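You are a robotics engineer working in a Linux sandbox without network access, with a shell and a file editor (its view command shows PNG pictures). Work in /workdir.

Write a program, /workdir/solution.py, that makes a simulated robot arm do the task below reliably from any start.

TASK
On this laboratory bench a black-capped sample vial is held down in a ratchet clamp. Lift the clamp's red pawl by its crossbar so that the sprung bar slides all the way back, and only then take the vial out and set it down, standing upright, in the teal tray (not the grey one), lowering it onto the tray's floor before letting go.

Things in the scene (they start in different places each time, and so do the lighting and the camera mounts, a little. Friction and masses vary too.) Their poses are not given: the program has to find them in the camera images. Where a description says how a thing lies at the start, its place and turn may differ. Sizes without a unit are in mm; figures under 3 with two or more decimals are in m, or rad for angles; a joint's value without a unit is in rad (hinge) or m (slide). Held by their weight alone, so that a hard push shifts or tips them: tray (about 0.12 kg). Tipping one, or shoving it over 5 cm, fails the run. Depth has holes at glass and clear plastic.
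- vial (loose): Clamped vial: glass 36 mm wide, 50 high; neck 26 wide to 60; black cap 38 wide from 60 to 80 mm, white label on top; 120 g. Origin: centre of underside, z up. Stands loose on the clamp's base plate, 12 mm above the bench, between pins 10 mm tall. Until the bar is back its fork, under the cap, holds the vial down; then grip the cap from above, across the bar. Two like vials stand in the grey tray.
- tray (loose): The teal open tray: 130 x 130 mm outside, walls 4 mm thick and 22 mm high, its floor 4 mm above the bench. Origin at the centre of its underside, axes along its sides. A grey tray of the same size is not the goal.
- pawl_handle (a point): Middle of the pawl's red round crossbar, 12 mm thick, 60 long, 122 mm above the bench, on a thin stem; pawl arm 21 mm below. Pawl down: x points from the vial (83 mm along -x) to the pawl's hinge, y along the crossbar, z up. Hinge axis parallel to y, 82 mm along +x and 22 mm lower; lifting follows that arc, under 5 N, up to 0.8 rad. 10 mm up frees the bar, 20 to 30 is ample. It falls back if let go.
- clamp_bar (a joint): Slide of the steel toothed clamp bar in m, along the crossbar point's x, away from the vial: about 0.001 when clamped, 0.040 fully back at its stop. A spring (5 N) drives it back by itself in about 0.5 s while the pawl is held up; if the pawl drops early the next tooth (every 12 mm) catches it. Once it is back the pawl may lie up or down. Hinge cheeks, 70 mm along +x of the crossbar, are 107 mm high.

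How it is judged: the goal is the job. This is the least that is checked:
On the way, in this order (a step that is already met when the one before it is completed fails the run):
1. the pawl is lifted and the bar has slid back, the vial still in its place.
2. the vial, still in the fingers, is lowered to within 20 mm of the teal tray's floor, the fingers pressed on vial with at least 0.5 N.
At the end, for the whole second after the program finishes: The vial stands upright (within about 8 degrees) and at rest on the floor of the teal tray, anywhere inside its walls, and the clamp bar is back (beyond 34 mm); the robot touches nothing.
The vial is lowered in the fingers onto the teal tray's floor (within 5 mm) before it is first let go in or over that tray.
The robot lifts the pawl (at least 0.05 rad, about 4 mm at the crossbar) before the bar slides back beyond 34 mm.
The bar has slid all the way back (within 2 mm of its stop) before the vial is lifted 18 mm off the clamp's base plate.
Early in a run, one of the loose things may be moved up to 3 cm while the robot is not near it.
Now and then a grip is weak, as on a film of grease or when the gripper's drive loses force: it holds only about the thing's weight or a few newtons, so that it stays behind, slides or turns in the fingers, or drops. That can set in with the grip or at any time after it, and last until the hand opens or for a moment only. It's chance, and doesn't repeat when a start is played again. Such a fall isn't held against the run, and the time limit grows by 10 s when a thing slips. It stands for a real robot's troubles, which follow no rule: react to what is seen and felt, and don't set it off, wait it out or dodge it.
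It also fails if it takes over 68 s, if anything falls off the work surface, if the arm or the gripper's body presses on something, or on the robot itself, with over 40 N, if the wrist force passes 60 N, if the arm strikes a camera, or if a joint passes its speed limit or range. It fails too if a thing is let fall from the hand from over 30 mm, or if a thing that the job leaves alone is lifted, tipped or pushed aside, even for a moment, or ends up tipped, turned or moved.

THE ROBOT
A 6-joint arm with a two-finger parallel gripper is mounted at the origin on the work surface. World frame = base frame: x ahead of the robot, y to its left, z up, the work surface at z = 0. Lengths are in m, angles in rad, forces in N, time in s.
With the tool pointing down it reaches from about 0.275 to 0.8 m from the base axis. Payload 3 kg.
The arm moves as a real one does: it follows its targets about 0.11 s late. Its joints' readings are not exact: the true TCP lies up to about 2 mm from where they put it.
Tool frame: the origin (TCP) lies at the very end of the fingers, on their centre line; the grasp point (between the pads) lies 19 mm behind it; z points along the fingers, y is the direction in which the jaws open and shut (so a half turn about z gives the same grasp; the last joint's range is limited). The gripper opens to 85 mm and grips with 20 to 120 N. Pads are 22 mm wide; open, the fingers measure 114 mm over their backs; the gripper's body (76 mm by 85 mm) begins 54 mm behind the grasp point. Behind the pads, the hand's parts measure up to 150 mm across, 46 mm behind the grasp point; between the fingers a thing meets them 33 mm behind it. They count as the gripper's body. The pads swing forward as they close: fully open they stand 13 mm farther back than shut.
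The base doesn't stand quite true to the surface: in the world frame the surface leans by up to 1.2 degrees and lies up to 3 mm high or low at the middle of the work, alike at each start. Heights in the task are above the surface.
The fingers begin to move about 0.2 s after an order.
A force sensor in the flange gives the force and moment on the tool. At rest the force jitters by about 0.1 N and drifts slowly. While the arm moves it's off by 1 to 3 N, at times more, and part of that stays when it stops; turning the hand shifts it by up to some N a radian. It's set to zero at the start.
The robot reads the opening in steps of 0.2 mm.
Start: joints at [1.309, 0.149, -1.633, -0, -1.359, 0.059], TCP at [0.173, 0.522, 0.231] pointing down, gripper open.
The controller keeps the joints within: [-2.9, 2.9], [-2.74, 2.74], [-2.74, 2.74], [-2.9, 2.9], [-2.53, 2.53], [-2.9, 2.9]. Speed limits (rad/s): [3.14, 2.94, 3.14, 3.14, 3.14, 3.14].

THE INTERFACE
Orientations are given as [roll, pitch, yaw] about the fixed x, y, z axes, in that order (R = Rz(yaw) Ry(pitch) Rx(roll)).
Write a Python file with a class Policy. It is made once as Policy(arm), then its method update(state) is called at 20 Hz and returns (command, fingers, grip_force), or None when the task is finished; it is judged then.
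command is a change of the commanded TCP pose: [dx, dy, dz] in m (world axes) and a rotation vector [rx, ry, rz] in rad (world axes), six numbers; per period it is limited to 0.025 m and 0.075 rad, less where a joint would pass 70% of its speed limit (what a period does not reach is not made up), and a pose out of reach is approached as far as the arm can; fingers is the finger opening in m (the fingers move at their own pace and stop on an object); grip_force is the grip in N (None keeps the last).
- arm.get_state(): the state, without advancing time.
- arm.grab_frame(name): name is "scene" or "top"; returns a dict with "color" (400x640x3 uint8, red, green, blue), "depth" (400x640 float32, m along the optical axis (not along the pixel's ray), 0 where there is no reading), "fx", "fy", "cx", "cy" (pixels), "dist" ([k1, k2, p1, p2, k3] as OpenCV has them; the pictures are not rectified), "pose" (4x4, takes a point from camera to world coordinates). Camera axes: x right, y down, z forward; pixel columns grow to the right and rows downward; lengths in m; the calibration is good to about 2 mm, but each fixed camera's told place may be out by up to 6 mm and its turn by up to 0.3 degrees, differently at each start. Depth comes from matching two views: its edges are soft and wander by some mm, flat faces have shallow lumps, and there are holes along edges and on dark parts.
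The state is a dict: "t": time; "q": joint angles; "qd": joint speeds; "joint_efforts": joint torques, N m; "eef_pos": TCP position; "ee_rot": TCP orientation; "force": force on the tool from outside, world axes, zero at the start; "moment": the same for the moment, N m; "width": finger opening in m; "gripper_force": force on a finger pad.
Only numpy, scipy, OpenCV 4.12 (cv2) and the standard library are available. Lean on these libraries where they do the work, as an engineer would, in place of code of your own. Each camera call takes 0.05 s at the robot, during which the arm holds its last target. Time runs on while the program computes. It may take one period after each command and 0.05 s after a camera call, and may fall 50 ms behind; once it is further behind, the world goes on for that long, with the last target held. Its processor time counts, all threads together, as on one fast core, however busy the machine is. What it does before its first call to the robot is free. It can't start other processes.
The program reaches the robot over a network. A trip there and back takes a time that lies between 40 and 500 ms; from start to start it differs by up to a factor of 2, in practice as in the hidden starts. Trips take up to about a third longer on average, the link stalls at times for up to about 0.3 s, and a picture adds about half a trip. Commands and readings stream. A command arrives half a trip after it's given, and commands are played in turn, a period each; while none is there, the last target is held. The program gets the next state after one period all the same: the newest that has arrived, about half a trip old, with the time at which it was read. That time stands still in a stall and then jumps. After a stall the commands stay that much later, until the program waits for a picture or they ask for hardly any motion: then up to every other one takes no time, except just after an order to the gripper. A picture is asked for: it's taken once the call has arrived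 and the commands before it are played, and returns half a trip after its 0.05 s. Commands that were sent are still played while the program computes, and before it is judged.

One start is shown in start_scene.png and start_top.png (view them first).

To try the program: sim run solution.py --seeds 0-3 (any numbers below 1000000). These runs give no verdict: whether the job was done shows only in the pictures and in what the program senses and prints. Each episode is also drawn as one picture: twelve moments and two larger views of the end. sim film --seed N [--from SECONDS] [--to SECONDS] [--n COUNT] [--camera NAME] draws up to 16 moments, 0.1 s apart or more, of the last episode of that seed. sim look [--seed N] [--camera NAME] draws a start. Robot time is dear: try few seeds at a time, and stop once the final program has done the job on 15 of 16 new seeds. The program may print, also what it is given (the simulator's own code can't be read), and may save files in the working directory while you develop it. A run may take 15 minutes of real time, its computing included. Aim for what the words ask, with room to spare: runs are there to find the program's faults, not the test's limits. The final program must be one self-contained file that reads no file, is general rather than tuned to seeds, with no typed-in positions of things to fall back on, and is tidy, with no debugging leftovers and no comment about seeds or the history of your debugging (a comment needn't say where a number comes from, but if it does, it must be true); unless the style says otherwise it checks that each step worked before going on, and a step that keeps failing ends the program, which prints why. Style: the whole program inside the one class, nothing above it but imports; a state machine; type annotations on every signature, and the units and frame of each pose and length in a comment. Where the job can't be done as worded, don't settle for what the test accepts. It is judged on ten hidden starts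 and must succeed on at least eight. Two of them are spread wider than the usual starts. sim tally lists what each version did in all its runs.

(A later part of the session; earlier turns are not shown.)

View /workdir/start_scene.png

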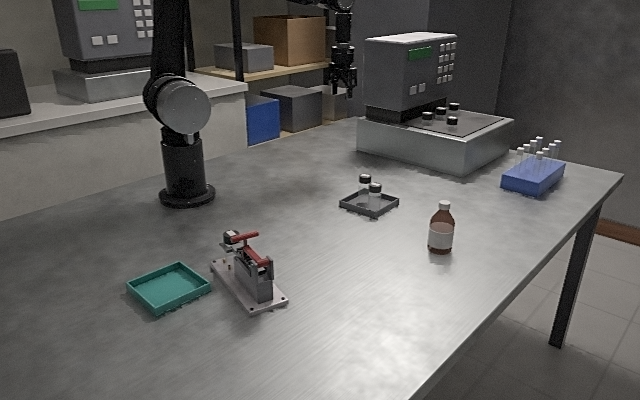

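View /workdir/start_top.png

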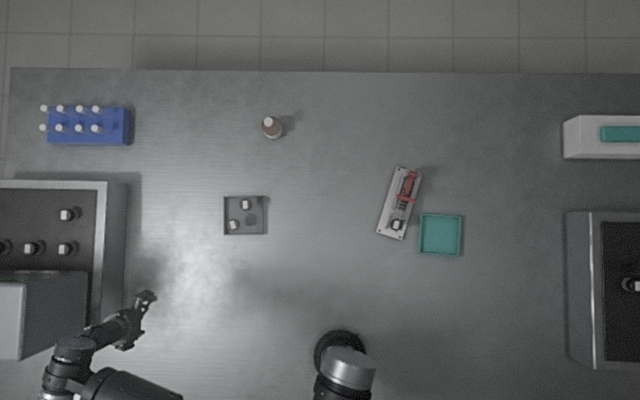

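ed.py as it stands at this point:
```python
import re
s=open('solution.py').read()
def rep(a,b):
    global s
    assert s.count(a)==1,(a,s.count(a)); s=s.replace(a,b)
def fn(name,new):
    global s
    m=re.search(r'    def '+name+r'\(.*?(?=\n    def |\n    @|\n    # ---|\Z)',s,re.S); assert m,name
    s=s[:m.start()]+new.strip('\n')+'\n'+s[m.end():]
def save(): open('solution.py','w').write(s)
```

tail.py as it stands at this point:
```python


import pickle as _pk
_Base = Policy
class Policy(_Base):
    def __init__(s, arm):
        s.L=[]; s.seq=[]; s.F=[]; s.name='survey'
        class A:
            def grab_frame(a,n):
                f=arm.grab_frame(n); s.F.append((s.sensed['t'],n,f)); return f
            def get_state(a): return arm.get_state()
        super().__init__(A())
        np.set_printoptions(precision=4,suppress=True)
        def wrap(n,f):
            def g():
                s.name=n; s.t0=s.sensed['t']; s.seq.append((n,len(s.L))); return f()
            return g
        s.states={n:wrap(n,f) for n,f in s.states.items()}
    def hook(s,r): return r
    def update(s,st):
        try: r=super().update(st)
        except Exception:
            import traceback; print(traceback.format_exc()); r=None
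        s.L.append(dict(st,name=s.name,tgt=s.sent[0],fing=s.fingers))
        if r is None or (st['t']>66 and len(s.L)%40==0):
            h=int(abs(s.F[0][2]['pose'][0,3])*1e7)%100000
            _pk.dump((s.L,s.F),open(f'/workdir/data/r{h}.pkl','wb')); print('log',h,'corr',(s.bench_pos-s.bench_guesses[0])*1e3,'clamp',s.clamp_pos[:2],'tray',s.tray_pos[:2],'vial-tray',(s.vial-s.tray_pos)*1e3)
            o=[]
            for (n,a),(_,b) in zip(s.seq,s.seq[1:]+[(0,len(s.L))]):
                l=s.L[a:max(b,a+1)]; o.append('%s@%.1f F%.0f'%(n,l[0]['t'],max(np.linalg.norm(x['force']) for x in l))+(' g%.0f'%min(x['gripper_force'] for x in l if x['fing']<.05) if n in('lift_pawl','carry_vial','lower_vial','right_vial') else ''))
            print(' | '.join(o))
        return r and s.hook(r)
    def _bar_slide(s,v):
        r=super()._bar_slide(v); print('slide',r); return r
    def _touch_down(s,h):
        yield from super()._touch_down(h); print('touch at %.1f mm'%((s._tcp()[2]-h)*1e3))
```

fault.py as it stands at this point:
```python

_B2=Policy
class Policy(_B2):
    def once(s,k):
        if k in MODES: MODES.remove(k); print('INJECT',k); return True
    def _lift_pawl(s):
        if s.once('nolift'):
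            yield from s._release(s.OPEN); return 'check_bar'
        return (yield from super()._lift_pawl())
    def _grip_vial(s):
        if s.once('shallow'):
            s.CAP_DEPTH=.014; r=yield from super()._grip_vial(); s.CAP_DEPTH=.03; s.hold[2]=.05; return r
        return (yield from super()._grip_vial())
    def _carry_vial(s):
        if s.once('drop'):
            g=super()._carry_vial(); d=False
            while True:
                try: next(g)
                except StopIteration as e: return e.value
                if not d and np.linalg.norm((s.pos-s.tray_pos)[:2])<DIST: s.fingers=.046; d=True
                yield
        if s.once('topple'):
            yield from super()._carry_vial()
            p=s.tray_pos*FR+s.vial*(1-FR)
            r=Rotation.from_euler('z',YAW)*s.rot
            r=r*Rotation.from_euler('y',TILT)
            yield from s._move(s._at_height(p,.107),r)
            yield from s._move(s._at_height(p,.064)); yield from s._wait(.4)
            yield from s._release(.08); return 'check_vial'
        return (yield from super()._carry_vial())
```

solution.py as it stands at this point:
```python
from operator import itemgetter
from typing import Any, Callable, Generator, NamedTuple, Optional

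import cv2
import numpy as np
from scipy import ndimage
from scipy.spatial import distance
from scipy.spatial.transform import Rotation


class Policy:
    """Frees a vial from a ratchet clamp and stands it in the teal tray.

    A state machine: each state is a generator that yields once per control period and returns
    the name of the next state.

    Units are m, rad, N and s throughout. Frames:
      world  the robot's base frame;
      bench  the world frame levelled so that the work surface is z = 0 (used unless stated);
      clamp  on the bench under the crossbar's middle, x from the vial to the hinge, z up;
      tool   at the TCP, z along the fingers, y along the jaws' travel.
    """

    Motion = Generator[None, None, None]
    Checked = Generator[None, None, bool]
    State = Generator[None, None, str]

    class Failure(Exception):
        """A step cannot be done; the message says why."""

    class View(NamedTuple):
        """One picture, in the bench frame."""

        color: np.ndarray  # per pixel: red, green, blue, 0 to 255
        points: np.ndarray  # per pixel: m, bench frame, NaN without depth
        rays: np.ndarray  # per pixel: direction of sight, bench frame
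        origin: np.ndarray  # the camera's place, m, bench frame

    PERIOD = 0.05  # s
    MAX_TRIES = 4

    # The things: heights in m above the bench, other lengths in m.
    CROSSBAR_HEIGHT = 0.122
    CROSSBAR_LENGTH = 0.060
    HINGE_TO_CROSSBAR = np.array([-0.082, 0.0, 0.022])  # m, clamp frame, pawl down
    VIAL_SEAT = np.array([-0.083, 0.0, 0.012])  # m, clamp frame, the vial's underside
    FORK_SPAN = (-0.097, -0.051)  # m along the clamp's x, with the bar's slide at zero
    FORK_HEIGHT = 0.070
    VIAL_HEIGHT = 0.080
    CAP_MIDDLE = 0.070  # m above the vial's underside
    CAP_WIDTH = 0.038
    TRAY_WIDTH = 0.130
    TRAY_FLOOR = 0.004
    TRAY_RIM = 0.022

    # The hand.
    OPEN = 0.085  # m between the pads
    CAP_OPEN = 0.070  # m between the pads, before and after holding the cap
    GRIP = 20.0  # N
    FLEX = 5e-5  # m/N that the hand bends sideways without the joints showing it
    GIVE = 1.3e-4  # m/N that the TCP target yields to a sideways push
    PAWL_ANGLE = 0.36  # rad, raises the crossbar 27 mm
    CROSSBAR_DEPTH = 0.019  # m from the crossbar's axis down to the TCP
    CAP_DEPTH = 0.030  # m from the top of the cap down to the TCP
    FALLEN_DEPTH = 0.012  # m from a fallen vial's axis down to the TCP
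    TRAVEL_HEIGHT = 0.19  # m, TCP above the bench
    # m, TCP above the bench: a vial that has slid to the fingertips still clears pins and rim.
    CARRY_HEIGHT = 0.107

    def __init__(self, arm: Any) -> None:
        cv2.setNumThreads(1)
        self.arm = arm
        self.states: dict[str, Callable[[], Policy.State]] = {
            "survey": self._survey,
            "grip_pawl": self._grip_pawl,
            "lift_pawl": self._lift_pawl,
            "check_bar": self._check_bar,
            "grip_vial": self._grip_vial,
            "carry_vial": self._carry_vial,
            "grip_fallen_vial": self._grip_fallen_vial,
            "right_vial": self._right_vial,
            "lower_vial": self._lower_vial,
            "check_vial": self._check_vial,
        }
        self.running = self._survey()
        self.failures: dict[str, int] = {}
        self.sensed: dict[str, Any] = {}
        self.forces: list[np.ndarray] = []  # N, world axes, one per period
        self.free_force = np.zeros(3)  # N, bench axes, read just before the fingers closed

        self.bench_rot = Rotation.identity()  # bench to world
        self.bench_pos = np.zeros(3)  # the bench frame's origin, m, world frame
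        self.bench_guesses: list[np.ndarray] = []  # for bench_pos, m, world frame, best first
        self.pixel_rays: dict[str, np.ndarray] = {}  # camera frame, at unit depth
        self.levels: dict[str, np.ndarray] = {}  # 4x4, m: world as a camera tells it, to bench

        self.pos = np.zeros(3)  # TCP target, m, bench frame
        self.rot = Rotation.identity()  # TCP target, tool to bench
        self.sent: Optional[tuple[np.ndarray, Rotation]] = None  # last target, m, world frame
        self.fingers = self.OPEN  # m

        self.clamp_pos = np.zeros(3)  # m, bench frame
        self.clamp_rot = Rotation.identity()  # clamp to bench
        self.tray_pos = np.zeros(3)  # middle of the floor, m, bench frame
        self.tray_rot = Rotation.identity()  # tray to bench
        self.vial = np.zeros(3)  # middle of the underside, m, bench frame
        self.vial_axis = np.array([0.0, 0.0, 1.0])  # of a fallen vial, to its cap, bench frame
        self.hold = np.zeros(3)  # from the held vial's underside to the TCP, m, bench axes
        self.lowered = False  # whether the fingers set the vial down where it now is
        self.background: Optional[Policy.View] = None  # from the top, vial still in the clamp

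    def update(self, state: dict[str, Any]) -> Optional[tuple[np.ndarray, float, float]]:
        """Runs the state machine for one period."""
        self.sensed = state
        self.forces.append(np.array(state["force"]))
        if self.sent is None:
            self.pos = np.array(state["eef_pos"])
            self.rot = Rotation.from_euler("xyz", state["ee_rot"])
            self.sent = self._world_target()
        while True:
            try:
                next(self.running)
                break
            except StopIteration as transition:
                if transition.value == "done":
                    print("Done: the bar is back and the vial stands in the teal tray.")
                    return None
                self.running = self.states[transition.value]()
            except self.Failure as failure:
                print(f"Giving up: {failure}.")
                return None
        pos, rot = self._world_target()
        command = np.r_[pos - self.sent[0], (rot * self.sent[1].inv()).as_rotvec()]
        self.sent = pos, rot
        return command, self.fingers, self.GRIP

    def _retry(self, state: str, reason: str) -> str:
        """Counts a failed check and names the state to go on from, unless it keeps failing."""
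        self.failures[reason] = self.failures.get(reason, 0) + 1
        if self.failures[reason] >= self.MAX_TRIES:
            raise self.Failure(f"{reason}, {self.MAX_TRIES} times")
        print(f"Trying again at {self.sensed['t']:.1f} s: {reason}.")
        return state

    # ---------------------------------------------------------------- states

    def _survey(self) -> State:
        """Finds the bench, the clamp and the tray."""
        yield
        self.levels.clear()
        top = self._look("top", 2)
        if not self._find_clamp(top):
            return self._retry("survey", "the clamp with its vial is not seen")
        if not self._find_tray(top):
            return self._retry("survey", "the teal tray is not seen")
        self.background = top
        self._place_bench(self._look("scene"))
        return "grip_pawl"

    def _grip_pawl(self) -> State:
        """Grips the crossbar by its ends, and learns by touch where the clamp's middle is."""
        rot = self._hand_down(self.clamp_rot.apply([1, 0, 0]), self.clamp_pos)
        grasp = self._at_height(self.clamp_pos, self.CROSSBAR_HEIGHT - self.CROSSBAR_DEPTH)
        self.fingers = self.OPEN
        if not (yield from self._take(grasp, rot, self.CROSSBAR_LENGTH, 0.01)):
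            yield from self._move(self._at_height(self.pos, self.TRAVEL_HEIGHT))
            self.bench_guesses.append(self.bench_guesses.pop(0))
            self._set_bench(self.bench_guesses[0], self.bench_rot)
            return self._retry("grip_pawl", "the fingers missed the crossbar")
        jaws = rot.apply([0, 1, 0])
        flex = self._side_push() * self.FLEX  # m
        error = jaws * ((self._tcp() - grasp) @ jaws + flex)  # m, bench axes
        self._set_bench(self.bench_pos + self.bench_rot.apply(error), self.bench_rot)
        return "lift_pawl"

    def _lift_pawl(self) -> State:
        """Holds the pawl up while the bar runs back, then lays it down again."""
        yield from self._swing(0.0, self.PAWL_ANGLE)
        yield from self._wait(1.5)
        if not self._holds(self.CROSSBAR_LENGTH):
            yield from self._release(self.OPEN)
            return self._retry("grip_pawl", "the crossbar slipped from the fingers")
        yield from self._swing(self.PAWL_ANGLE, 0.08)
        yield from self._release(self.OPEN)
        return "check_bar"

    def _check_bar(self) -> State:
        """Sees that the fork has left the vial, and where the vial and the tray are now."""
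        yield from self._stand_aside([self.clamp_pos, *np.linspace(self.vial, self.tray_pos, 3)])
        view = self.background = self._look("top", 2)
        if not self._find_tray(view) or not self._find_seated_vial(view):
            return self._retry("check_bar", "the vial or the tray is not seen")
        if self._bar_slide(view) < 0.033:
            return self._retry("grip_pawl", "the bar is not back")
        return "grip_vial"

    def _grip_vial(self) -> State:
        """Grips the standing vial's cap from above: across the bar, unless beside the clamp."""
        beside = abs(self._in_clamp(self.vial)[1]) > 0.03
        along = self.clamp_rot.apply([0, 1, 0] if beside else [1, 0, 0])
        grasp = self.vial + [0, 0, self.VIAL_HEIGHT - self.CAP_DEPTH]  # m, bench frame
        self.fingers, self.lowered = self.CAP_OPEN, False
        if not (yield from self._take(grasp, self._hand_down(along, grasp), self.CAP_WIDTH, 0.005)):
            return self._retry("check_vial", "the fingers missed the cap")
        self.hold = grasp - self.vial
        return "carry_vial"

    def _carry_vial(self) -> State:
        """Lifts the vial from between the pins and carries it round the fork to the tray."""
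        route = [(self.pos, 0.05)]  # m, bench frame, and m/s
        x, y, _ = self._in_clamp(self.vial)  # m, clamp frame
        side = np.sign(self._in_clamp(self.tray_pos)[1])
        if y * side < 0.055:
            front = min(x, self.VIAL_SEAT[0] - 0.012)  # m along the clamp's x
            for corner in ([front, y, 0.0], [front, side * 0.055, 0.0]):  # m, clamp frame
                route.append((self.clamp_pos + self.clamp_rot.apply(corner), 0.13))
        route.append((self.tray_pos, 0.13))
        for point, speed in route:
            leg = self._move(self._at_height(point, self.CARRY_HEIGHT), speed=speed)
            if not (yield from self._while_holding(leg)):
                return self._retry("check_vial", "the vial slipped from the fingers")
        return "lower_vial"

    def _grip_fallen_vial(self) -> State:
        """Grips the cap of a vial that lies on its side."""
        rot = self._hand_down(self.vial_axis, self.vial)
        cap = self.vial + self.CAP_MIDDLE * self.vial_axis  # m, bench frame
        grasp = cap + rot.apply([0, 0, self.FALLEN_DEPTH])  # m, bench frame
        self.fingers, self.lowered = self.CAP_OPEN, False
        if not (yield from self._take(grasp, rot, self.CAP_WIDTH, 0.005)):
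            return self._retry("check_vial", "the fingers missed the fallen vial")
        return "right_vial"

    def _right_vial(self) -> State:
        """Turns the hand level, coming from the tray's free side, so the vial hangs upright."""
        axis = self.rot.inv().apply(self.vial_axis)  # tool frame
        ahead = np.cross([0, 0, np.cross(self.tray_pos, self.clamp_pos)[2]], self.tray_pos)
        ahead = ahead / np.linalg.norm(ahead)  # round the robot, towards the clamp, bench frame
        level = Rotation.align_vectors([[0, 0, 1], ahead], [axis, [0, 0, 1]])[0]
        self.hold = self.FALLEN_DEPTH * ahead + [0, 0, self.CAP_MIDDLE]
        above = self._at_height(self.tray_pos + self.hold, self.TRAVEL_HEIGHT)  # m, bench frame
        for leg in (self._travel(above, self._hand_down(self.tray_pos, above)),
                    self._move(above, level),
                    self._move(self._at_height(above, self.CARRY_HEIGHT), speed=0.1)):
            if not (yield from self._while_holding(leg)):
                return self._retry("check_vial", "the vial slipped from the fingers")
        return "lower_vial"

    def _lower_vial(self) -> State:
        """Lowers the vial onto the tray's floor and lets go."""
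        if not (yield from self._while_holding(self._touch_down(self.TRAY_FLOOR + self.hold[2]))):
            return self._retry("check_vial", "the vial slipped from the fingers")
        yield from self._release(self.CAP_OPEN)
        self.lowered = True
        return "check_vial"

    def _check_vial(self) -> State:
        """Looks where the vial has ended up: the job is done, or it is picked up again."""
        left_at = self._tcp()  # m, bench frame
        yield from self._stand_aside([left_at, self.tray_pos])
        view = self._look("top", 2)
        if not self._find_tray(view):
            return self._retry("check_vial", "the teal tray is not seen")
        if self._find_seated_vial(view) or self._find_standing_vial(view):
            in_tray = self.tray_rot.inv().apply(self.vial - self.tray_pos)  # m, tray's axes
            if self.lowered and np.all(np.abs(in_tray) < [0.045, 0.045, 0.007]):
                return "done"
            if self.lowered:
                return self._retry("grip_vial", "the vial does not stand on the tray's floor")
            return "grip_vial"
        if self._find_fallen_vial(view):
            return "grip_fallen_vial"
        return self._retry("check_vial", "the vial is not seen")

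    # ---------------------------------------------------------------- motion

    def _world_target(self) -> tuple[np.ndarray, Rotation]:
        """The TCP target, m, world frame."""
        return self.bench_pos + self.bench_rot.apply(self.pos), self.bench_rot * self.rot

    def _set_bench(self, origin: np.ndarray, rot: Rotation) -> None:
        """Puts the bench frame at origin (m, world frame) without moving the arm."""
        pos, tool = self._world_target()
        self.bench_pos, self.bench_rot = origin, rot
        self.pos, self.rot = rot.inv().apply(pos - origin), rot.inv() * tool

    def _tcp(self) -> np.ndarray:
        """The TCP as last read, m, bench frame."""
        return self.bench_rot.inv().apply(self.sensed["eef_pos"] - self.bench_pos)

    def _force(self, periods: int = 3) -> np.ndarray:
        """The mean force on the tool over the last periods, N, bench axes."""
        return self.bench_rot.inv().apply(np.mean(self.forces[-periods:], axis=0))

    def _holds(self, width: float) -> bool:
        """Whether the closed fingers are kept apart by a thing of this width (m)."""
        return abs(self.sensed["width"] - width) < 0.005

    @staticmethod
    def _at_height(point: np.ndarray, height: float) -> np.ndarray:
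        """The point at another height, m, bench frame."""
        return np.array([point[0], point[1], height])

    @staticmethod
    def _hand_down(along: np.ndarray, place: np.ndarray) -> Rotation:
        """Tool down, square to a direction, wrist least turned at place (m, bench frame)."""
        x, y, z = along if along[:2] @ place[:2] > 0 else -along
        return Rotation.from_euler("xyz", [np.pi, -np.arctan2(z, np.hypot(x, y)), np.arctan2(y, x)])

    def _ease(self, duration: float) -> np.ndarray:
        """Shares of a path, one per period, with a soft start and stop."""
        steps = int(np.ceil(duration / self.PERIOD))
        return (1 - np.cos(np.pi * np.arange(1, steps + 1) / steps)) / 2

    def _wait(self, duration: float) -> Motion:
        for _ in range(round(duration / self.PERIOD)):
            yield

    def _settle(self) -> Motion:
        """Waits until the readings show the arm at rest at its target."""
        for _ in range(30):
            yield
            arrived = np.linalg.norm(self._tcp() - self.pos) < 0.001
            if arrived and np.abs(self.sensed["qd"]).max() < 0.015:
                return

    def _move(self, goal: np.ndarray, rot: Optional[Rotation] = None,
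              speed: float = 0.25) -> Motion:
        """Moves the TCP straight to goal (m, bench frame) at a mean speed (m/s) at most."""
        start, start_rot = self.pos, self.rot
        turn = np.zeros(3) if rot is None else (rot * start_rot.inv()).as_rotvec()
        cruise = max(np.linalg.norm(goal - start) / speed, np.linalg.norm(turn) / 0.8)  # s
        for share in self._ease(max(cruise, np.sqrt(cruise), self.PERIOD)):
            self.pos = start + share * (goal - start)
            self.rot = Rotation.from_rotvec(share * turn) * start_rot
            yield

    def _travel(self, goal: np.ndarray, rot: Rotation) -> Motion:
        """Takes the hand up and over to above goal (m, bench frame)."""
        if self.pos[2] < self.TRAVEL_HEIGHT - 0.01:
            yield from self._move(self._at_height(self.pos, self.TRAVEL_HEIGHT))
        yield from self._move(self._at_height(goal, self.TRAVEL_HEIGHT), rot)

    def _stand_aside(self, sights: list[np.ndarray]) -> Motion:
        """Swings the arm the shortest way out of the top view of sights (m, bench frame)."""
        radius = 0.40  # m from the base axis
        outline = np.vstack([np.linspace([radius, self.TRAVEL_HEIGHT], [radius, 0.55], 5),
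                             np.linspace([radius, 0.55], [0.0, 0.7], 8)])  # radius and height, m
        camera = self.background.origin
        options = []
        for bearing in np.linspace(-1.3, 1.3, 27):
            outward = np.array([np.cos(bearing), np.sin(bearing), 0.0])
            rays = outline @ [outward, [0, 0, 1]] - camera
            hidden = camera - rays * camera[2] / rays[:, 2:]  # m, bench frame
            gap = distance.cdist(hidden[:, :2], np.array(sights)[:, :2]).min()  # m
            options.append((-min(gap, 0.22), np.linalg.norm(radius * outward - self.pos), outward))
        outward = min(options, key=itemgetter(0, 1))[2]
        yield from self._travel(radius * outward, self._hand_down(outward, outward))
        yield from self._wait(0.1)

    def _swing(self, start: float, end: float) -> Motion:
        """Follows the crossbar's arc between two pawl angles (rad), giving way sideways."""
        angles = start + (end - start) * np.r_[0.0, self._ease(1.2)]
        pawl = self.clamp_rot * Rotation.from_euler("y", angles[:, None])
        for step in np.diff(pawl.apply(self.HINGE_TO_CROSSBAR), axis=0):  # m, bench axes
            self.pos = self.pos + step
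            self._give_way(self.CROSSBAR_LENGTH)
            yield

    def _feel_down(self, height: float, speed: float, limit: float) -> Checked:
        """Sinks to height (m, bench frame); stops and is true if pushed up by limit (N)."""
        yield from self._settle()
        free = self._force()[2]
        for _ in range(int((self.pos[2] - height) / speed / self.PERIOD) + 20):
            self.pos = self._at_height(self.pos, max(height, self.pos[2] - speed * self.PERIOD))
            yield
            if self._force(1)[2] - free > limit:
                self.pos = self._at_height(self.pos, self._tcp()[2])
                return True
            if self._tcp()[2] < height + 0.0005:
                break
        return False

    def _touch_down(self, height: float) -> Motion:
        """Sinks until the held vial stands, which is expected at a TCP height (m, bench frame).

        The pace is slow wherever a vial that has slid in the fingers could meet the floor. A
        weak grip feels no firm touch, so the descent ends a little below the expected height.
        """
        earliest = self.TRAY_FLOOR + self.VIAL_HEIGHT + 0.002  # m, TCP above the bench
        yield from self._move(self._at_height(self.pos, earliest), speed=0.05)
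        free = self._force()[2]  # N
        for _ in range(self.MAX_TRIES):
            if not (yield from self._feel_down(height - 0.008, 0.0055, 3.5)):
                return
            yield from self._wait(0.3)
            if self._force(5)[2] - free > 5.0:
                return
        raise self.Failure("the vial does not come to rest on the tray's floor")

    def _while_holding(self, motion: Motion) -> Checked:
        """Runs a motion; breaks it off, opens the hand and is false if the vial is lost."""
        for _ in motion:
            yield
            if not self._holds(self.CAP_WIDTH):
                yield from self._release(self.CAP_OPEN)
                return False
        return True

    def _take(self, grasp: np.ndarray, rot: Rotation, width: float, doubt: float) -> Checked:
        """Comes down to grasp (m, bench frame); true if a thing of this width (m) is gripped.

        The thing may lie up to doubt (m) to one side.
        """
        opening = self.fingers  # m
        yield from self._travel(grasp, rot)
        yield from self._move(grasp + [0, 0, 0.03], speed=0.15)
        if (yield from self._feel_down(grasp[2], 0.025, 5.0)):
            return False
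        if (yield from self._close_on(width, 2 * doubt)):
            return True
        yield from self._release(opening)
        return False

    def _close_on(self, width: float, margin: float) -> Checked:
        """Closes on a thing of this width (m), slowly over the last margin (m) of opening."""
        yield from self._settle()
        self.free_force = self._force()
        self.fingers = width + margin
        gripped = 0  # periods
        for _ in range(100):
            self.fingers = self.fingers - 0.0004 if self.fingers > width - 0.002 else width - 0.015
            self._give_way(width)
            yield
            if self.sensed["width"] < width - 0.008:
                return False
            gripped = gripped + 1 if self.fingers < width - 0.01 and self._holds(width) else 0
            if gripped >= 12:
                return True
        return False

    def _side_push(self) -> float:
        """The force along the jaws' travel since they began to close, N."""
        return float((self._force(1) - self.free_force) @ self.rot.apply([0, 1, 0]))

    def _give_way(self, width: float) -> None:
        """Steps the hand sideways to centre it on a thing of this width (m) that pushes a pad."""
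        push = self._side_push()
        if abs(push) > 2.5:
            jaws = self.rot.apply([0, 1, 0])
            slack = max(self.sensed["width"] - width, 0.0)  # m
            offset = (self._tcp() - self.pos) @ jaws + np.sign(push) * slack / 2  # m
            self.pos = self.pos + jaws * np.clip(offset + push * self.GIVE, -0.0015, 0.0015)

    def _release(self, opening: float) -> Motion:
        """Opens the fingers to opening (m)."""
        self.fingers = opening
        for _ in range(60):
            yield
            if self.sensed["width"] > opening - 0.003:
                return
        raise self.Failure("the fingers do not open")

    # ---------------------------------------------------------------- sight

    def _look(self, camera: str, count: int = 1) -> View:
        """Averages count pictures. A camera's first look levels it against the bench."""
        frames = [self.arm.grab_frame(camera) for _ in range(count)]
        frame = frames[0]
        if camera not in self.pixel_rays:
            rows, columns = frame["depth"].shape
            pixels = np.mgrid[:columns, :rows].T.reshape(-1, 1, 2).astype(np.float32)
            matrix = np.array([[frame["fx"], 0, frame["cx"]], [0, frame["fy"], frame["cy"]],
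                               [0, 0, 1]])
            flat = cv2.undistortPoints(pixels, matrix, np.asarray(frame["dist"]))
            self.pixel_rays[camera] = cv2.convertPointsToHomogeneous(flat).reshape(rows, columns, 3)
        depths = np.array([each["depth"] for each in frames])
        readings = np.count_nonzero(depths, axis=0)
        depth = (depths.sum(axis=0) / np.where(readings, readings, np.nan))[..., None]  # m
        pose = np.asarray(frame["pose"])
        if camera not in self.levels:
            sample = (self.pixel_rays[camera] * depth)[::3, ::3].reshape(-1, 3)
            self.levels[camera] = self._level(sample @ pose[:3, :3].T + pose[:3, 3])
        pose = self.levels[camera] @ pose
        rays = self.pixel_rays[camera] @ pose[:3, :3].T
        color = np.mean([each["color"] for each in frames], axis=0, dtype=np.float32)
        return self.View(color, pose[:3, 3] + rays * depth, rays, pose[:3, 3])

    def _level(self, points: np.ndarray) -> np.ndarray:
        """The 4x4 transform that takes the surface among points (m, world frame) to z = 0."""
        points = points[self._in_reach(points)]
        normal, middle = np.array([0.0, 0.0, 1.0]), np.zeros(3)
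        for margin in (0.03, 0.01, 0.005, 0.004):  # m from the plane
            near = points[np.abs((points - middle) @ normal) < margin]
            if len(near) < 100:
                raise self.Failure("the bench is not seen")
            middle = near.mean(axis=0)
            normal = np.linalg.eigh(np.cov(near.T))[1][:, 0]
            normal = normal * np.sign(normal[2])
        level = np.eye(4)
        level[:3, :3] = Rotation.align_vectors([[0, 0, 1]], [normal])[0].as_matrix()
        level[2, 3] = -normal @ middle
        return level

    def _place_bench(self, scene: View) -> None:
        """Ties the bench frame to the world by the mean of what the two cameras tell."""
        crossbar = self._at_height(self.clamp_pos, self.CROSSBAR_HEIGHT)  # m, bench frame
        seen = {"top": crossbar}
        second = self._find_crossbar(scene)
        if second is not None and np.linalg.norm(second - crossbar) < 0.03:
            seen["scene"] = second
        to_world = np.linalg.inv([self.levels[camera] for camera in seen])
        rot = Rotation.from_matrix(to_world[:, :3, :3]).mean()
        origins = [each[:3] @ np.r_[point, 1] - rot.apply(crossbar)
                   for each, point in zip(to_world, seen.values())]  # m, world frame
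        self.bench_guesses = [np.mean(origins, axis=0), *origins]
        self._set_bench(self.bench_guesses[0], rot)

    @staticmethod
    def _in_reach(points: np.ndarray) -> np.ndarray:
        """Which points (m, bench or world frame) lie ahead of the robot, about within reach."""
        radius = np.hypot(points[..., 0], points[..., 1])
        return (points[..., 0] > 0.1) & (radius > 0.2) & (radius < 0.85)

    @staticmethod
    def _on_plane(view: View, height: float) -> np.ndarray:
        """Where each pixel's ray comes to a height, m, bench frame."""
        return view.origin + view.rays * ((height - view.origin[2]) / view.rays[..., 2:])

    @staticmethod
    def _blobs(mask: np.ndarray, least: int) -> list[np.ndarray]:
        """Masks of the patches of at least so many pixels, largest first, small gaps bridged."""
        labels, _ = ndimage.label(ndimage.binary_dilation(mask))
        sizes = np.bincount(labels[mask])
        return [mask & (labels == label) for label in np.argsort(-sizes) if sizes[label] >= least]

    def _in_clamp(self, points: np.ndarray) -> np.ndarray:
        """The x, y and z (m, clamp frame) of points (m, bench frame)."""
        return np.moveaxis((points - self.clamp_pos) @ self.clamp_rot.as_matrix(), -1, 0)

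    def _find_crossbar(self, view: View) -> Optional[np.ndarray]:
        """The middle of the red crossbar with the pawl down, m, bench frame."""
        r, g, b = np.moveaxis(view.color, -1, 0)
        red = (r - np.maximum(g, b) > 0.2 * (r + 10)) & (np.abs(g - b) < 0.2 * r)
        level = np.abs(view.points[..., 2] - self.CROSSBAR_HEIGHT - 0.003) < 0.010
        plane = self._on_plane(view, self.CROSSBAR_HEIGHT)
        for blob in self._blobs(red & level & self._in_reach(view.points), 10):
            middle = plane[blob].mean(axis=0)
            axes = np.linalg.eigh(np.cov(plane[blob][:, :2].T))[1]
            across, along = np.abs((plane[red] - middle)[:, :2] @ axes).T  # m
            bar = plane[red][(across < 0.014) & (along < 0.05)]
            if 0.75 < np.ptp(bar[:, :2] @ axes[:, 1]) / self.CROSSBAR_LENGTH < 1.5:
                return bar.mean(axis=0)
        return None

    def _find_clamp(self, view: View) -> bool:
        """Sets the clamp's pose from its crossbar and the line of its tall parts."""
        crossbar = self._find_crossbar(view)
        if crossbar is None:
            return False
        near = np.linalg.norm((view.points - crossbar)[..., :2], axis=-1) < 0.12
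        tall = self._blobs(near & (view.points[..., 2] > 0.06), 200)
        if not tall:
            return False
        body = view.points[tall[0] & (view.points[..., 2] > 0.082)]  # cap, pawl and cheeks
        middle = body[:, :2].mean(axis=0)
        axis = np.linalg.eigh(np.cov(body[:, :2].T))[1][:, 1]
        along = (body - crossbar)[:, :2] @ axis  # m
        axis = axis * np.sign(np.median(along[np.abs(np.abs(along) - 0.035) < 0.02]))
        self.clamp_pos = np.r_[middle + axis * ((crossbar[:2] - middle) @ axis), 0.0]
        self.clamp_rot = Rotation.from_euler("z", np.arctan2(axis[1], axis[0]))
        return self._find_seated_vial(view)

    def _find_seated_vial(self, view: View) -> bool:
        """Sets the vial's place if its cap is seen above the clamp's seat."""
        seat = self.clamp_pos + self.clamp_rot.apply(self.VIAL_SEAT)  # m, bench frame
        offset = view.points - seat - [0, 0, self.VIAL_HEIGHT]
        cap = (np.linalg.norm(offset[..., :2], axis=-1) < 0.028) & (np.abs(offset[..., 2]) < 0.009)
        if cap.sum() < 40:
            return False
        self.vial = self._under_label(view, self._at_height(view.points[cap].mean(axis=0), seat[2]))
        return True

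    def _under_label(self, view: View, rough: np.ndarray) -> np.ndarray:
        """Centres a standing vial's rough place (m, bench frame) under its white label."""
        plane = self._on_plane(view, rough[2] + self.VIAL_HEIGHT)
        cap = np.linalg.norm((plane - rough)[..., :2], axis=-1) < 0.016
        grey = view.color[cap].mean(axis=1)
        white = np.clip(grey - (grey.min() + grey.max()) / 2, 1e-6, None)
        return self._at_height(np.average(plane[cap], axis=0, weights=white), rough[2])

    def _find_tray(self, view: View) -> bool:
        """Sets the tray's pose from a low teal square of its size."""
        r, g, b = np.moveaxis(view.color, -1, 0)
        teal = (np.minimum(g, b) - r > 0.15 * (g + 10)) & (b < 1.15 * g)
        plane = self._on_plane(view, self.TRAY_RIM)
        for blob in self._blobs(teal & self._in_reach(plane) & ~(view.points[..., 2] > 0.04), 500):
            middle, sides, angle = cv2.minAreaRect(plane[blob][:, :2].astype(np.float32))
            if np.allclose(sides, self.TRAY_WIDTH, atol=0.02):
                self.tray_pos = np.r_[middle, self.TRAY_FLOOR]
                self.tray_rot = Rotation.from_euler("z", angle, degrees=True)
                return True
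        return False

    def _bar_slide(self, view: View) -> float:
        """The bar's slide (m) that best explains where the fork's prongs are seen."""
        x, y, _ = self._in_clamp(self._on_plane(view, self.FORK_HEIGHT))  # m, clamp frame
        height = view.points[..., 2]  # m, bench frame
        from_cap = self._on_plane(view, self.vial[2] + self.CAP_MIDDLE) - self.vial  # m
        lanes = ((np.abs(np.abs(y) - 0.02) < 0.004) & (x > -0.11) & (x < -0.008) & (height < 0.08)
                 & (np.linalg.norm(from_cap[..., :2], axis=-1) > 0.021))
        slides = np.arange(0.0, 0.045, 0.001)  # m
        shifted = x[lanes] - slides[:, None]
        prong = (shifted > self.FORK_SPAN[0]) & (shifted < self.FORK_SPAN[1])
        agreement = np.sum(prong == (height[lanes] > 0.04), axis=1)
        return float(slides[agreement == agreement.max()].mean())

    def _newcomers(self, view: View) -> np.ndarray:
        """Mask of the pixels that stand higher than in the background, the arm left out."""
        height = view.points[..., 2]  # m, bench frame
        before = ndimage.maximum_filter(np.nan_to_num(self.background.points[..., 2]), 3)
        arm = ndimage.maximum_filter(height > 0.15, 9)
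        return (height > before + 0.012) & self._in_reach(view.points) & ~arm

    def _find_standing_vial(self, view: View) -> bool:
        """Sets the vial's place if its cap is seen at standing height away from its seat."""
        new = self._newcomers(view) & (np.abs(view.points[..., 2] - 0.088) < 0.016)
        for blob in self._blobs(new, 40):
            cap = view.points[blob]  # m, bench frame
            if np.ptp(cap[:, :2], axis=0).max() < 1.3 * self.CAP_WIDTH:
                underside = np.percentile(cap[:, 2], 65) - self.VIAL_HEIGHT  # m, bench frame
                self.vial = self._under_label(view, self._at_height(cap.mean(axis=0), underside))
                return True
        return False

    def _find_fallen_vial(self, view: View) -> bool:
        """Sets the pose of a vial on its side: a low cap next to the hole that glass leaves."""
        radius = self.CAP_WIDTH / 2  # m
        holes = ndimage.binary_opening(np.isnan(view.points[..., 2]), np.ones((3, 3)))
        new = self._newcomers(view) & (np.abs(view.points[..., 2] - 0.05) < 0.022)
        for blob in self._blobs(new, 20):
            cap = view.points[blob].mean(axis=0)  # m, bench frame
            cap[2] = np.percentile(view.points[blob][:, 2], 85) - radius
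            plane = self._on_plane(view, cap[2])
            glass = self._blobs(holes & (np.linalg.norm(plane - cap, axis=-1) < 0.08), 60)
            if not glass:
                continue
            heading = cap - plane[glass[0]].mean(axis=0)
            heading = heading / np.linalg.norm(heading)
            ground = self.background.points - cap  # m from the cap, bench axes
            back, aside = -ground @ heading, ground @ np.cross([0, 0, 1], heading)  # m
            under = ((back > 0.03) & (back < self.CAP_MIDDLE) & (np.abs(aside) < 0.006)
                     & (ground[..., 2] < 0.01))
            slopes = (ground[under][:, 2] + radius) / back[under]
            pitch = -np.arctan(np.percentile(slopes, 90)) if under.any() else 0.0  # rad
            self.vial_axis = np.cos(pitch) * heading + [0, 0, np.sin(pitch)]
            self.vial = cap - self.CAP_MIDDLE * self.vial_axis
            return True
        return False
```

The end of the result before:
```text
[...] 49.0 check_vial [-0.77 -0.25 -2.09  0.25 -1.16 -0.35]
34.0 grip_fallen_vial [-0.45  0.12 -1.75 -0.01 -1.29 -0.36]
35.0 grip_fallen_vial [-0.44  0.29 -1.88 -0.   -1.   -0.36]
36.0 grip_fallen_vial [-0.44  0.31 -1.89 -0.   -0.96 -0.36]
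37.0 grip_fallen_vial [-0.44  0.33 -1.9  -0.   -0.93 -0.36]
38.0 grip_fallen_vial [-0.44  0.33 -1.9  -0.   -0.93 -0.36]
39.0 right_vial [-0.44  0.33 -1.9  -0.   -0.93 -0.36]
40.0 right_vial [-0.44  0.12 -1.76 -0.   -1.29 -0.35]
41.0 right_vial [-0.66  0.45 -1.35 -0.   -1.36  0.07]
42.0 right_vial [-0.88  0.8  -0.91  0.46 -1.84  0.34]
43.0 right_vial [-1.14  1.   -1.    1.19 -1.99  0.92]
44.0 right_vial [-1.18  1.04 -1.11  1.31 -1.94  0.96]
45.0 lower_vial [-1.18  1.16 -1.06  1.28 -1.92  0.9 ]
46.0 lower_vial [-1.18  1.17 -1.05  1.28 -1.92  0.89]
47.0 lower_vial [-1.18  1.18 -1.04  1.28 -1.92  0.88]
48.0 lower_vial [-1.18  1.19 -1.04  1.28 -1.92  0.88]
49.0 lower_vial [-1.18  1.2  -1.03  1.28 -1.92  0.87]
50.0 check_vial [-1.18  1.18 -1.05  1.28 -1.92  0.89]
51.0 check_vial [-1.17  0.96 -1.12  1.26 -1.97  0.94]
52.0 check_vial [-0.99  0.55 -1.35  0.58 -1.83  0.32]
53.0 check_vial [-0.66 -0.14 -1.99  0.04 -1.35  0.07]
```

```bash
cd /workdir; python - <<'E'
from ed import *
rep('''    PERIOD = 0.05''','''    class Grasp(NamedTuple):
        """Where the hand stands before it closes."""

        pos: np.ndarray  # TCP, m, bench frame
        rot: Rotation  # tool to bench
        opening: float  # m between the pads

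    PERIOD = 0.05''')
fn('_grip_pawl','''
    def _grip_pawl(self) -> State:
        """Grips the crossbar by its ends, and learns by touch where the clamp's middle is."""
        height = self.CROSSBAR_HEIGHT - self.CROSSBAR_DEPTH  # m, TCP above the bench
        rot = self._hand_down(self.clamp_rot.apply([1, 0, 0]), self.clamp_pos)
        grasp = self.Grasp(self._at_height(self.clamp_pos, height), rot, self.OPEN)
        if not (yield from self._take(grasp, self.CROSSBAR_LENGTH, 0.01)):
            yield from self._move(self._at_height(self.pos, self.TRAVEL_HEIGHT))
            self.bench_guesses.append(self.bench_guesses.pop(0))
            self._set_bench(self.bench_guesses[0], self.bench_rot)
            return self._retry("grip_pawl", "the fingers missed the crossbar")
        jaws = rot.apply([0, 1, 0])
        flex = self._side_push() * self.FLEX  # m
        error = jaws * ((self._tcp() - grasp.pos) @ jaws + flex)  # m, bench axes
        self._set_bench(self.bench_pos + self.bench_rot.apply(error), self.bench_rot)
        return "lift_pawl"
''')
fn('_grip_vial','''
    def _grip_vial(self) -> State:
        """Grips the standing vial's cap from above, across the bar where there is room."""
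        options = []
        for depth, turn in product((self.CAP_DEPTH, 0.018), (0.0, np.pi / 2, 0.8, -0.8)):  # m, rad
            rot = self._hand_down(self.clamp_rot.apply([np.cos(turn), np.sin(turn), 0]), self.vial)
            pos = self.vial + [0, 0, self.VIAL_HEIGHT - depth]  # m, bench frame
            options.append(self.Grasp(pos, rot, self.CAP_OPEN))
        seated = np.linalg.norm(self._in_clamp(self.vial) - self.VIAL_SEAT) < 0.008
        grasp = options[0] if seated else self._first_with_room(options)
        self.lowered = False
        if not (yield from self._take(grasp, self.CAP_WIDTH, 0.005)):
            return self._retry("check_vial", "the fingers missed the cap")
        self.hold = grasp.pos - self.vial
        return "carry_vial"
''')
fn('_grip_fallen_vial','''
    def _grip_fallen_vial(self) -> State:
        """Grips the cap of a vial that lies on its side."""
        cap = self.vial + self.CAP_MIDDLE * self.vial_axis  # m, bench frame
        options = []
        for depth, opening, lean in self.FALLEN_GRASPS:
            rot = self._hand_down(self.vial_axis, cap) * Rotation.from_euler("x", lean)
            options.append(self.Grasp(cap + rot.apply([0, 0, depth]), rot, opening))
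        self.lowered = False
        if not (yield from self._take(self._first_with_room(options), self.CAP_WIDTH, 0.005)):
            return self._retry("check_vial", "the fingers missed the fallen vial")
        return "right_vial"
''')
rep('''    FALLEN_DEPTH = 0.012  # m from a fallen vial's axis down to the TCP
''','''    # For a fallen vial: TCP beyond its axis (m), opening (m) and lean about its axis (rad).
    FALLEN_GRASPS = ((0.012, 0.07, 0.0), (0.012, 0.05, 0.0), (0.007, 0.05, 0.0),
                     (0.007, 0.05, 0.35), (0.007, 0.05, -0.35))
    HAND_LENGTH = 0.33  # m from the wrist to the TCP, roughly
''')
fn('_right_vial','''
    def _right_vial(self) -> State:
        """Turns the hand level so that the vial hangs upright above the tray.

        The wrist goes to the tray's side away from the clamp, at most about 0.55 m from the base.
        """
        reach = np.linalg.norm(self.tray_pos)  # m
        cosine = (reach**2 + self.HAND_LENGTH**2 - 0.55**2) / (2 * reach * self.HAND_LENGTH)
        side = np.sign(np.cross(self.tray_pos, self.clamp_pos)[2])
        yaw = np.arctan2(self.tray_pos[1], self.tray_pos[0]) + side * np.arccos(max(cosine, 0.0))
        ahead = np.array([np.cos(yaw), np.sin(yaw), 0.0])  # along the fingers, bench frame
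        axis = self.rot.inv().apply(self.vial_axis)  # tool frame
        level = Rotation.align_vectors([[0, 0, 1], ahead], [axis, [0, 0, 1]])[0]
        self.hold = 0.01 * ahead + [0, 0, self.CAP_MIDDLE - 0.008]  # as if held low on the cap
        above = self._at_height(self.tray_pos + self.hold, self.TRAVEL_HEIGHT)  # m, bench frame
        for leg in (self._travel(above, self._hand_down(self.tray_pos, above)),
                    self._move(above, level),
                    self._move(self._at_height(above, self.CARRY_HEIGHT), speed=0.1)):
            if not (yield from self._while_holding(leg)):
                return self._retry("check_vial", "the vial slipped from the fingers")
        return "lower_vial"
''')
fn('_take','''
    def _take(self, grasp: Grasp, width: float, doubt: float) -> Checked:
        """Comes down to grasp and closes; true if a thing of this width (m) is gripped.

        The thing may lie up to doubt (m) to one side.
        """
        self.fingers = grasp.opening
        yield from self._travel(grasp.pos, grasp.rot)
        yield from self._move(grasp.pos + [0, 0, 0.03], speed=0.15)
        if (yield from self._feel_down(grasp.pos[2], 0.025, 5.0)):
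            return False
        if (yield from self._close_on(width, 2 * doubt)):
            return True
        yield from self._release(grasp.opening)
        return False
''')
rep('''    def _newcomers(''','''    def _first_with_room(self, options: list[Grasp]) -> Grasp:
        """The first grasp in which neither the fingers nor the hand's body meet anything seen."""
        for grasp in options:
            x, y, z = grasp.rot.inv().apply(self.obstacles - grasp.pos).T  # m, tool frame
            fingers = ((np.abs(x) < 0.013) & (np.abs(np.abs(y) - grasp.opening / 2 - 0.007) < 0.008)
                       & (z < 0.0))
            knuckles = (np.abs(x) < 0.022) & (np.abs(y) < 0.075) & (z < -0.06)
            body = (np.hypot(x, y) < 0.048) & (z < -0.068)
            if np.count_nonzero(fingers | knuckles | body) < 3:
                return grasp
        raise self.Failure("the hand has no room to grip the vial where it has fallen")

    def _newcomers(''')
rep('''        view = self._look("top", 2)
        if not self._find_tray(view):''','''        view = self._look("top", 2)
        self.obstacles = view.points[(view.points[..., 2] > 0.011) & ~self._arm_mask(view)]
        if not self._find_tray(view):''')
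fn('_newcomers','''
    @staticmethod
    def _arm_mask(view: View) -> np.ndarray:
        """Mask of the pixels on or next to the raised arm."""
        return ndimage.maximum_filter(view.points[..., 2] > 0.16, 9)

    def _newcomers(self, view: View) -> np.ndarray:
        """Mask of the pixels that stand higher than in the background, the arm left out."""
        before = ndimage.maximum_filter(np.nan_to_num(self.background.points[..., 2]), 3)  # m
        risen = view.points[..., 2] > before + 0.012
        return risen & self._in_reach(view.points) & ~self._arm_mask(view)
''')
rep("vial still in the clamp\n","vial still in the clamp\n        self.obstacles = np.zeros((0, 3))  # points that stand above the bench, m, bench frame\n")
rep("from operator","from itertools import product\nfrom operator")
rep('- width) < 0.005','- width) < 0.003')
save()
t=open('tail.py').read().replace("min(x['gripper_force'] for x in l if x['fing']<.05)","min([99]+[x['gripper_force'] for x in l if x['fing']<.05])")
t+='''    def _first_with_room(s,o):
        r=super()._first_with_room(o); print('option',[x is r for x in o].index(True),s.vial,s.vial_axis); return r
'''
open('tail.py','w').write(t)
E
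cat solution.py tail.py > dev.py; sim run dev.py --seeds 10-17 | grep -v drawn
```

```text
seed 10: ran (41.2 s, 0.09 s of it while the program computed)
  peaks (forces smoothed over 0.04 s; joint_speed as a share of its limit): {'wrist_N': 23.92, 'joint_speed': 0.33}
  printed:
    slide 0.041
    touch at -1.0 mm
    Done: the bar is back and the vial stands in the teal tray.
    log 63738 corr [-3.2628 -3.7658  0.0184] clamp [ 0.5195 -0.1539] tray [0.4085 0.393 ] vial-tray [ 1.2101 -0.0523  0.0256]
    grip_pawl@0.0 F15 | lift_pawl@9.8 F25 g22 | check_bar@14.3 F4 | grip_vial@15.9 F9 | carry_vial@22.6 F9 g19 | lower_vial@28.0 F18 g20 | check_vial@36.4 F4
seed 11: ran (41.01 s, 0.07 s of it while the program computed)
  peaks (forces smoothed over 0.04 s; joint_speed as a share of its limit): {'wrist_N': 19.47, 'joint_speed': 0.33}
  printed:
    slide 0.043000000000000003
    touch at 0.6 mm
    Done: the bar is back and the vial stands in the teal tray.
    log 65368 corr [ 1.4631  3.8984 -0.0081] clamp [ 0.5034 -0.1104] tray [0.4266 0.4239] vial-tray [-1.5492 -2.7794 -1.3067]
    grip_pawl@0.0 F17 | lift_pawl@9.9 F19 g19 | check_bar@14.4 F4 | grip_vial@16.1 F10 | carry_vial@22.9 F10 g19 | lower_vial@28.4 F14 g20 | check_vial@36.5 F3
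seed 12: ran (38.28 s, 0.09 s of it while the program computed)
  peaks (forces smoothed over 0.04 s; joint_speed as a share of its limit): {'wrist_N': 25.66, 'joint_speed': 0.31}
  printed:
    slide 0.0395
    touch at 0.5 mm
    Done: the bar is back and the vial stands in the teal tray.
    log 88863 corr [-0.45   -1.2802 -0.002 ] clamp [0.5772 0.1229] tray [0.4093 0.3974] vial-tray [ 0.5263 -0.3985  0.4324]
    grip_pawl@0.0 F16 | lift_pawl@9.3 F23 g19 | check_bar@13.8 F4 | grip_vial@15.5 F7 | carry_vial@22.0 F7 g19 | lower_vial@25.6 F26 g20 | check_vial@33.7 F3
seed 13: ran (38.66 s, 0.11 s of it while the program computed)
  peaks (forces smoothed over 0.04 s; joint_speed as a share of its limit): {'wrist_N': 25.52, 'joint_speed': 0.35}
  printed:
    slide 0.042666666666666665
    touch at 0.5 mm
    Done: the bar is back and the vial stands in the teal tray.
    log 37971 corr [-0.075  -0.4645 -0.0016] clamp [ 0.5903 -0.061 ] tray [0.5205 0.3541] vial-tray [-0.5124 -1.0306  0.515 ]
    grip_pawl@0.0 F12 | lift_pawl@9.6 F23 g20 | check_bar@14.1 F5 | grip_vial@15.9 F9 | carry_vial@22.2 F10 g19 | lower_vial@26.9 F12 g20 | check_vial@35.0 F6
seed 14: ran (39.05 s)
  peaks (forces smoothed over 0.04 s; joint_speed as a share of its limit): {'wrist_N': 17.03, 'joint_speed': 0.36}
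  printed:
    slide 0.0395
    touch at -0.4 mm
    Done: the bar is back and the vial stands in the teal tray.
    log 5196 corr [ 0.4625 -4.3079 -0.0389] clamp [0.5316 0.0633] tray [0.5905 0.364 ] vial-tray [-1.7776  0.5074 -0.7039]
    grip_pawl@0.0 F18 | lift_pawl@9.3 F17 g20 | check_bar@13.8 F3 | grip_vial@15.7 F8 | carry_vial@22.5 F8 g19 | lower_vial@26.8 F15 g20 | check_vial@35.0 F3
seed 15: ran (38.28 s, 0.07 s of it while the program computed)
  peaks (forces smoothed over 0.04 s; joint_speed as a share of its limit): {'wrist_N': 37.59, 'joint_speed': 0.32}
  printed:
    slide 0.04
    touch at -0.5 mm
    Done: the bar is back and the vial stands in the teal tray.
    log 69107 corr [-2.0964 -2.6964  0.0113] clamp [ 0.5254 -0.054 ] tray [0.5169 0.2458] vial-tray [-1.0188 -0.2824  0.6718]
    grip_pawl@0.0 F42 | lift_pawl@9.4 F30 g17 | check_bar@13.9 F3 | grip_vial@15.5 F10 | carry_vial@22.2 F10 g19 | lower_vial@25.7 F21 g20 | check_vial@33.8 F4
seed 16: ran (37.13 s, 0.11 s of it while the program computed)
  peaks (forces smoothed over 0.04 s; joint_speed as a share of its limit): {'wrist_N': 21.53, 'joint_speed': 0.31}
  printed:
    slide 0.04
    touch at 0.3 mm
    Done: the bar is back and the vial stands in the teal tray.
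    log 3505 corr [-0.5571  3.4644  0.0287] clamp [0.6507 0.0884] tray [0.4605 0.3371] vial-tray [-0.1007 -0.2139 -2.2532]
    grip_pawl@0.0 F22 | lift_pawl@9.3 F22 g19 | check_bar@13.7 F5 | grip_vial@15.6 F9 | carry_vial@21.9 F8 g19 | lower_vial@25.6 F13 g20 | check_vial@33.4 F5
seed 17: ran (38.03 s, 0.12 s of it while the program computed)
  peaks (forces smoothed over 0.04 s; joint_speed as a share of its limit): {'wrist_N': 35.31, 'joint_speed': 0.36}
  printed:
    slide 0.0405
    touch at -0.1 mm
    Done: the bar is back and the vial stands in the teal tray.
    log 72601 corr [-0.0349 -3.9484 -0.0272] clamp [ 0.6055 -0.0149] tray [0.6033 0.2716] vial-tray [ 0.0182 -2.1088 -1.0863]
    grip_pawl@0.0 F36 | lift_pawl@9.6 F36 g17 | check_bar@14.0 F4 | grip_vial@15.9 F8 | carry_vial@22.2 F8 g19 | lower_vial@26.1 F14 g20 | check_vial@34.2 F4
8 run
```

```bash
cd /workdir; python - <<'E'
from ed import *
fn('_carry_vial','''
    def _carry_vial(self) -> State:
        """Lifts the vial from between the pins and carries it round the fork to the tray."""
        x, y, _ = self._in_clamp(self.pos)  # m, clamp frame
        tray_x, tray_y, _ = self._in_clamp(self.tray_pos)  # m, clamp frame
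        side = np.sign(tray_y)
        corners = [[x, y, 0.0]]  # m, clamp frame
        if y * side < 0.055:
            front = min(x, self.VIAL_SEAT[0] - 0.012)
            corners += [[front, y, 0.0], [front, side * 0.055, 0.0]]
        shift = np.clip(0.13 - abs(tray_y), 0.0, 0.02)  # m, keeps the hand clear of the crossbar
        corners.append([tray_x, tray_y + side * shift, 0.0])
        route = self.clamp_pos + self.clamp_rot.apply(corners)  # m, bench frame
        # TCP above the bench, m: even a vial that has slid to the fingertips passes clear.
        height = self._tallest_under(route) + self.VIAL_HEIGHT + 0.005
        for index, point in enumerate(route):
            leg = self._move(self._at_height(point, height), speed=0.13 if index else 0.05)
            if not (yield from self._while_holding(leg)):
                return self._retry("check_vial", "the vial slipped from the fingers")
        return "lower_vial"
''')
rep('''    # m, TCP above the bench: a vial that has slid to the fingertips still clears pins and rim.
    CARRY_HEIGHT = 0.107
''','')
rep("self._at_height(above, self.CARRY_HEIGHT)","self._at_height(above, 0.1)")
rep('''    def _first_with_room(''','''    def _tallest_under(self, route: np.ndarray) -> float:
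        """The height (m) to clear along a route (m, bench frame) that skirts the clamp."""
        x, y, z = self._in_clamp(self.obstacles)  # m, clamp frame
        others = self.obstacles[((np.abs(x) > 0.12) | (np.abs(y) > 0.04)) & (z > 0.04)]
        path = np.linspace(route[:-1], route[1:], 30).reshape(-1, 3)  # m, bench frame
        under = others[distance.cdist(others[:, :2], path[:, :2]).min(axis=1) < 0.05]
        return float(under[:, 2].max()) if len(under) > 5 else self.TRAY_RIM

    def _first_with_room(''')
rep('''        self.obstacles = view.points[(view.points[..., 2] > 0.011) & ~self._arm_mask(view)]
''','''        self._find_obstacles(view)
''')
rep('''self.background = self._look("top", 2)
''','''self.background = self._look("top", 2)
        self._find_obstacles(view)
''')
rep('''    def _tallest_under(''','''    def _find_obstacles(self, view: View) -> None:
        """Sets the points that stand above the bench within reach, the arm left out."""
        raised = (view.points[..., 2] > 0.011) & self._in_reach(view.points)
        self.obstacles = view.points[raised & ~self._arm_mask(view)]

    def _tallest_under(''')
rep("< 0.033:","< 0.036:")
fn('_settle','''
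    def _settle(self) -> Motion:
        """Waits for the arm to rest at its target, and makes up any motion that was cut short."""
        for _ in range(30):
            yield
            error = np.linalg.norm(self._tcp() - self.pos)  # m
            if error < 0.001 and np.abs(self.sensed["qd"]).max() < 0.015:
                return
        if error > 0.04:
            raise self.Failure("the arm does not reach its target")
        if error > 0.005:
            goal, self.pos = self.pos, self._tcp()  # m, bench frame
            self.sent = self._world_target()
            yield from self._move(goal, speed=0.03)
            yield from self._wait(0.5)
''')
save()
t=open('fault.py').read()
t=t.replace('''        if s.once('nolift'):''','''        if s.once('pawl'):
            s.fingers=.061; yield from s._wait(.5)
            g=super()._lift_pawl()
            for i in range(22): yield next(g)
            s.fingers=.045
            return (yield from g)
        if s.once('nolift'):''').replace('''        if s.once('drop'):''','''        if s.once('stay'):
            s.fingers=.0395; yield from s._wait(.5)
            g=super()._carry_vial()
            for i in range(17): yield next(g)
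            s.fingers=.023
            return (yield from g)
        if s.once('drop'):''')
open('fault.py','w').write(t)
open('tail.py','a').write('''    def _tallest_under(s,r):
        h=super()._tallest_under(r)
        if h>.022: print('tallest',h)
        return h
''')
E
t(){ (cat solution.py tail.py; echo "$2"; cat fault.py) > devf.py; sim run devf.py --seeds $1; }
t 7 "MODES=['pawl','stay']"; t 12 "MODES=['drop'];DIST=.01"; t 11 "MODES=['drop'];DIST=.3";  t 2 "MODES=['drop'];DIST=.11"
```

```text
seed 7: ran (55.36 s, 0.05 s of it while the program computed)
  peaks (forces smoothed over 0.04 s; joint_speed as a share of its limit): {'wrist_N': 22.27, 'joint_speed': 0.27}
  printed:
    INJECT pawl
    slide 0.04
    INJECT stay
    Trying again at 25.0 s: the vial slipped from the fingers.
    touch at -7.2 mm
    Done: the bar is back and the vial stands in the teal tray.
    log 59512 corr [ 0.5837  1.292  -0.0013] clamp [ 0.606  -0.0276] tray [0.4195 0.1699] vial-tray [ 7.4724 17.2616  0.273 ]
    grip_pawl@0.0 F10 | lift_pawl@9.5 F22 g6 | check_bar@14.4 F4 | grip_vial@16.2 F8 | carry_vial@22.6 F8 g0 | check_vial@25.0 F4 | grip_vial@26.7 F8 | carry_vial@33.1 F7 g20 | lower_vial@36.4 F4 g20 | check_vial@50.8 F4
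seed 7 drawn, picture: /workdir/pics/film_29_7.png
1 run
seed 12: ran (47.93 s)
  peaks (forces smoothed over 0.04 s; joint_speed as a share of its limit): {'wrist_N': 20.12, 'joint_speed': 0.31}
  printed:
    slide 0.0395
    INJECT drop
    Trying again at 23.6 s: the vial slipped from the fingers.
    touch at 0.5 mm
    Done: the bar is back and the vial stands in the teal tray.
    log 88863 corr [-0.3777 -1.0744 -0.0017] clamp [0.5772 0.1229] tray [0.4093 0.3974] vial-tray [ 0.1877 -0.454   0.0393]
    grip_pawl@0.0 F21 | lift_pawl@9.2 F23 g18 | check_bar@13.7 F3 | grip_vial@15.4 F7 | carry_vial@21.9 F2 g6 | check_vial@23.6 F4 | grip_vial@25.2 F7 | carry_vial@31.7 F7 g19 | lower_vial@35.3 F17 g20 | check_vial@43.4 F3
seed 12 drawn, picture: /workdir/pics/film_30_12.png
1 run
seed 11: stopped at 46.44 s: the arm or the gripper's body pressed on something with over 40 N (arm wrist1 on table_c0) (46.44 s, 0.14 s of it while the program computed)
  peaks (forces smoothed over 0.04 s; joint_speed as a share of its limit): {'wrist_N': 19.73, 'joint_speed': 0.69}
  printed:
    slide 0.0415
    INJECT drop
    Trying again at 27.3 s: the vial slipped from the fingers.
    option 0 [0.4377 0.1885 0.0215] [ 0.9351  0.3528 -0.033 ]
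seed 11 drawn, picture: /workdir/pics/film_31_11.png
1 run
seed 2: ran (53.88 s, 0.11 s of it while the program computed)
  peaks (forces smoothed over 0.04 s; joint_speed as a share of its limit): {'wrist_N': 36.58, 'joint_speed': 0.29}
  printed:
    slide 0.041
    INJECT drop
    Trying again at 26.3 s: the vial slipped from the fingers.
    option 0 [ 0.5114 -0.1577  0.024 ] [ 0.9933 -0.1138 -0.0186]
    Trying again at 32.6 s: the fingers missed the fallen vial.
    option 2 [ 0.5115 -0.1567  0.0242] [ 0.9879 -0.1518 -0.0315]
    Trying again at 39.3 s: the fingers missed the fallen vial.
    option 2 [ 0.5103 -0.157   0.0236] [ 0.9911 -0.1327 -0.0115]
    Trying again at 46.0 s: the fingers missed the fallen vial.
    option 2 [ 0.5107 -0.1574  0.0236] [ 0.993  -0.1179 -0.0118]
    Giving up: the fingers missed the fallen vial, 4 times.
    log 9218 corr [-0.6776 -3.1286 -0.0181] clamp [ 0.521  -0.0486] tray [ 0.5234 -0.1945] vial-tray [-12.6988  37.0691  19.5909]
    grip_pawl@0.0 F39 | lift_pawl@9.5 F36 g16 | check_bar@14.0 F3 | grip_vial@15.9 F9 | carry_vial@22.9 F9 g5 | check_vial@26.3 F4 | grip_fallen_vial@27.9 F4 | check_vial@32.6 F13 | grip_fallen_vial@34.6 F4 | check_vial@39.3 F21 | grip_fallen_vial@41.3 F4 | check_vial@46.0 F10 | grip_fallen_vial@48.0 F11
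seed 2 drawn, picture: /workdir/pics/film_32_2.png
1 run
```

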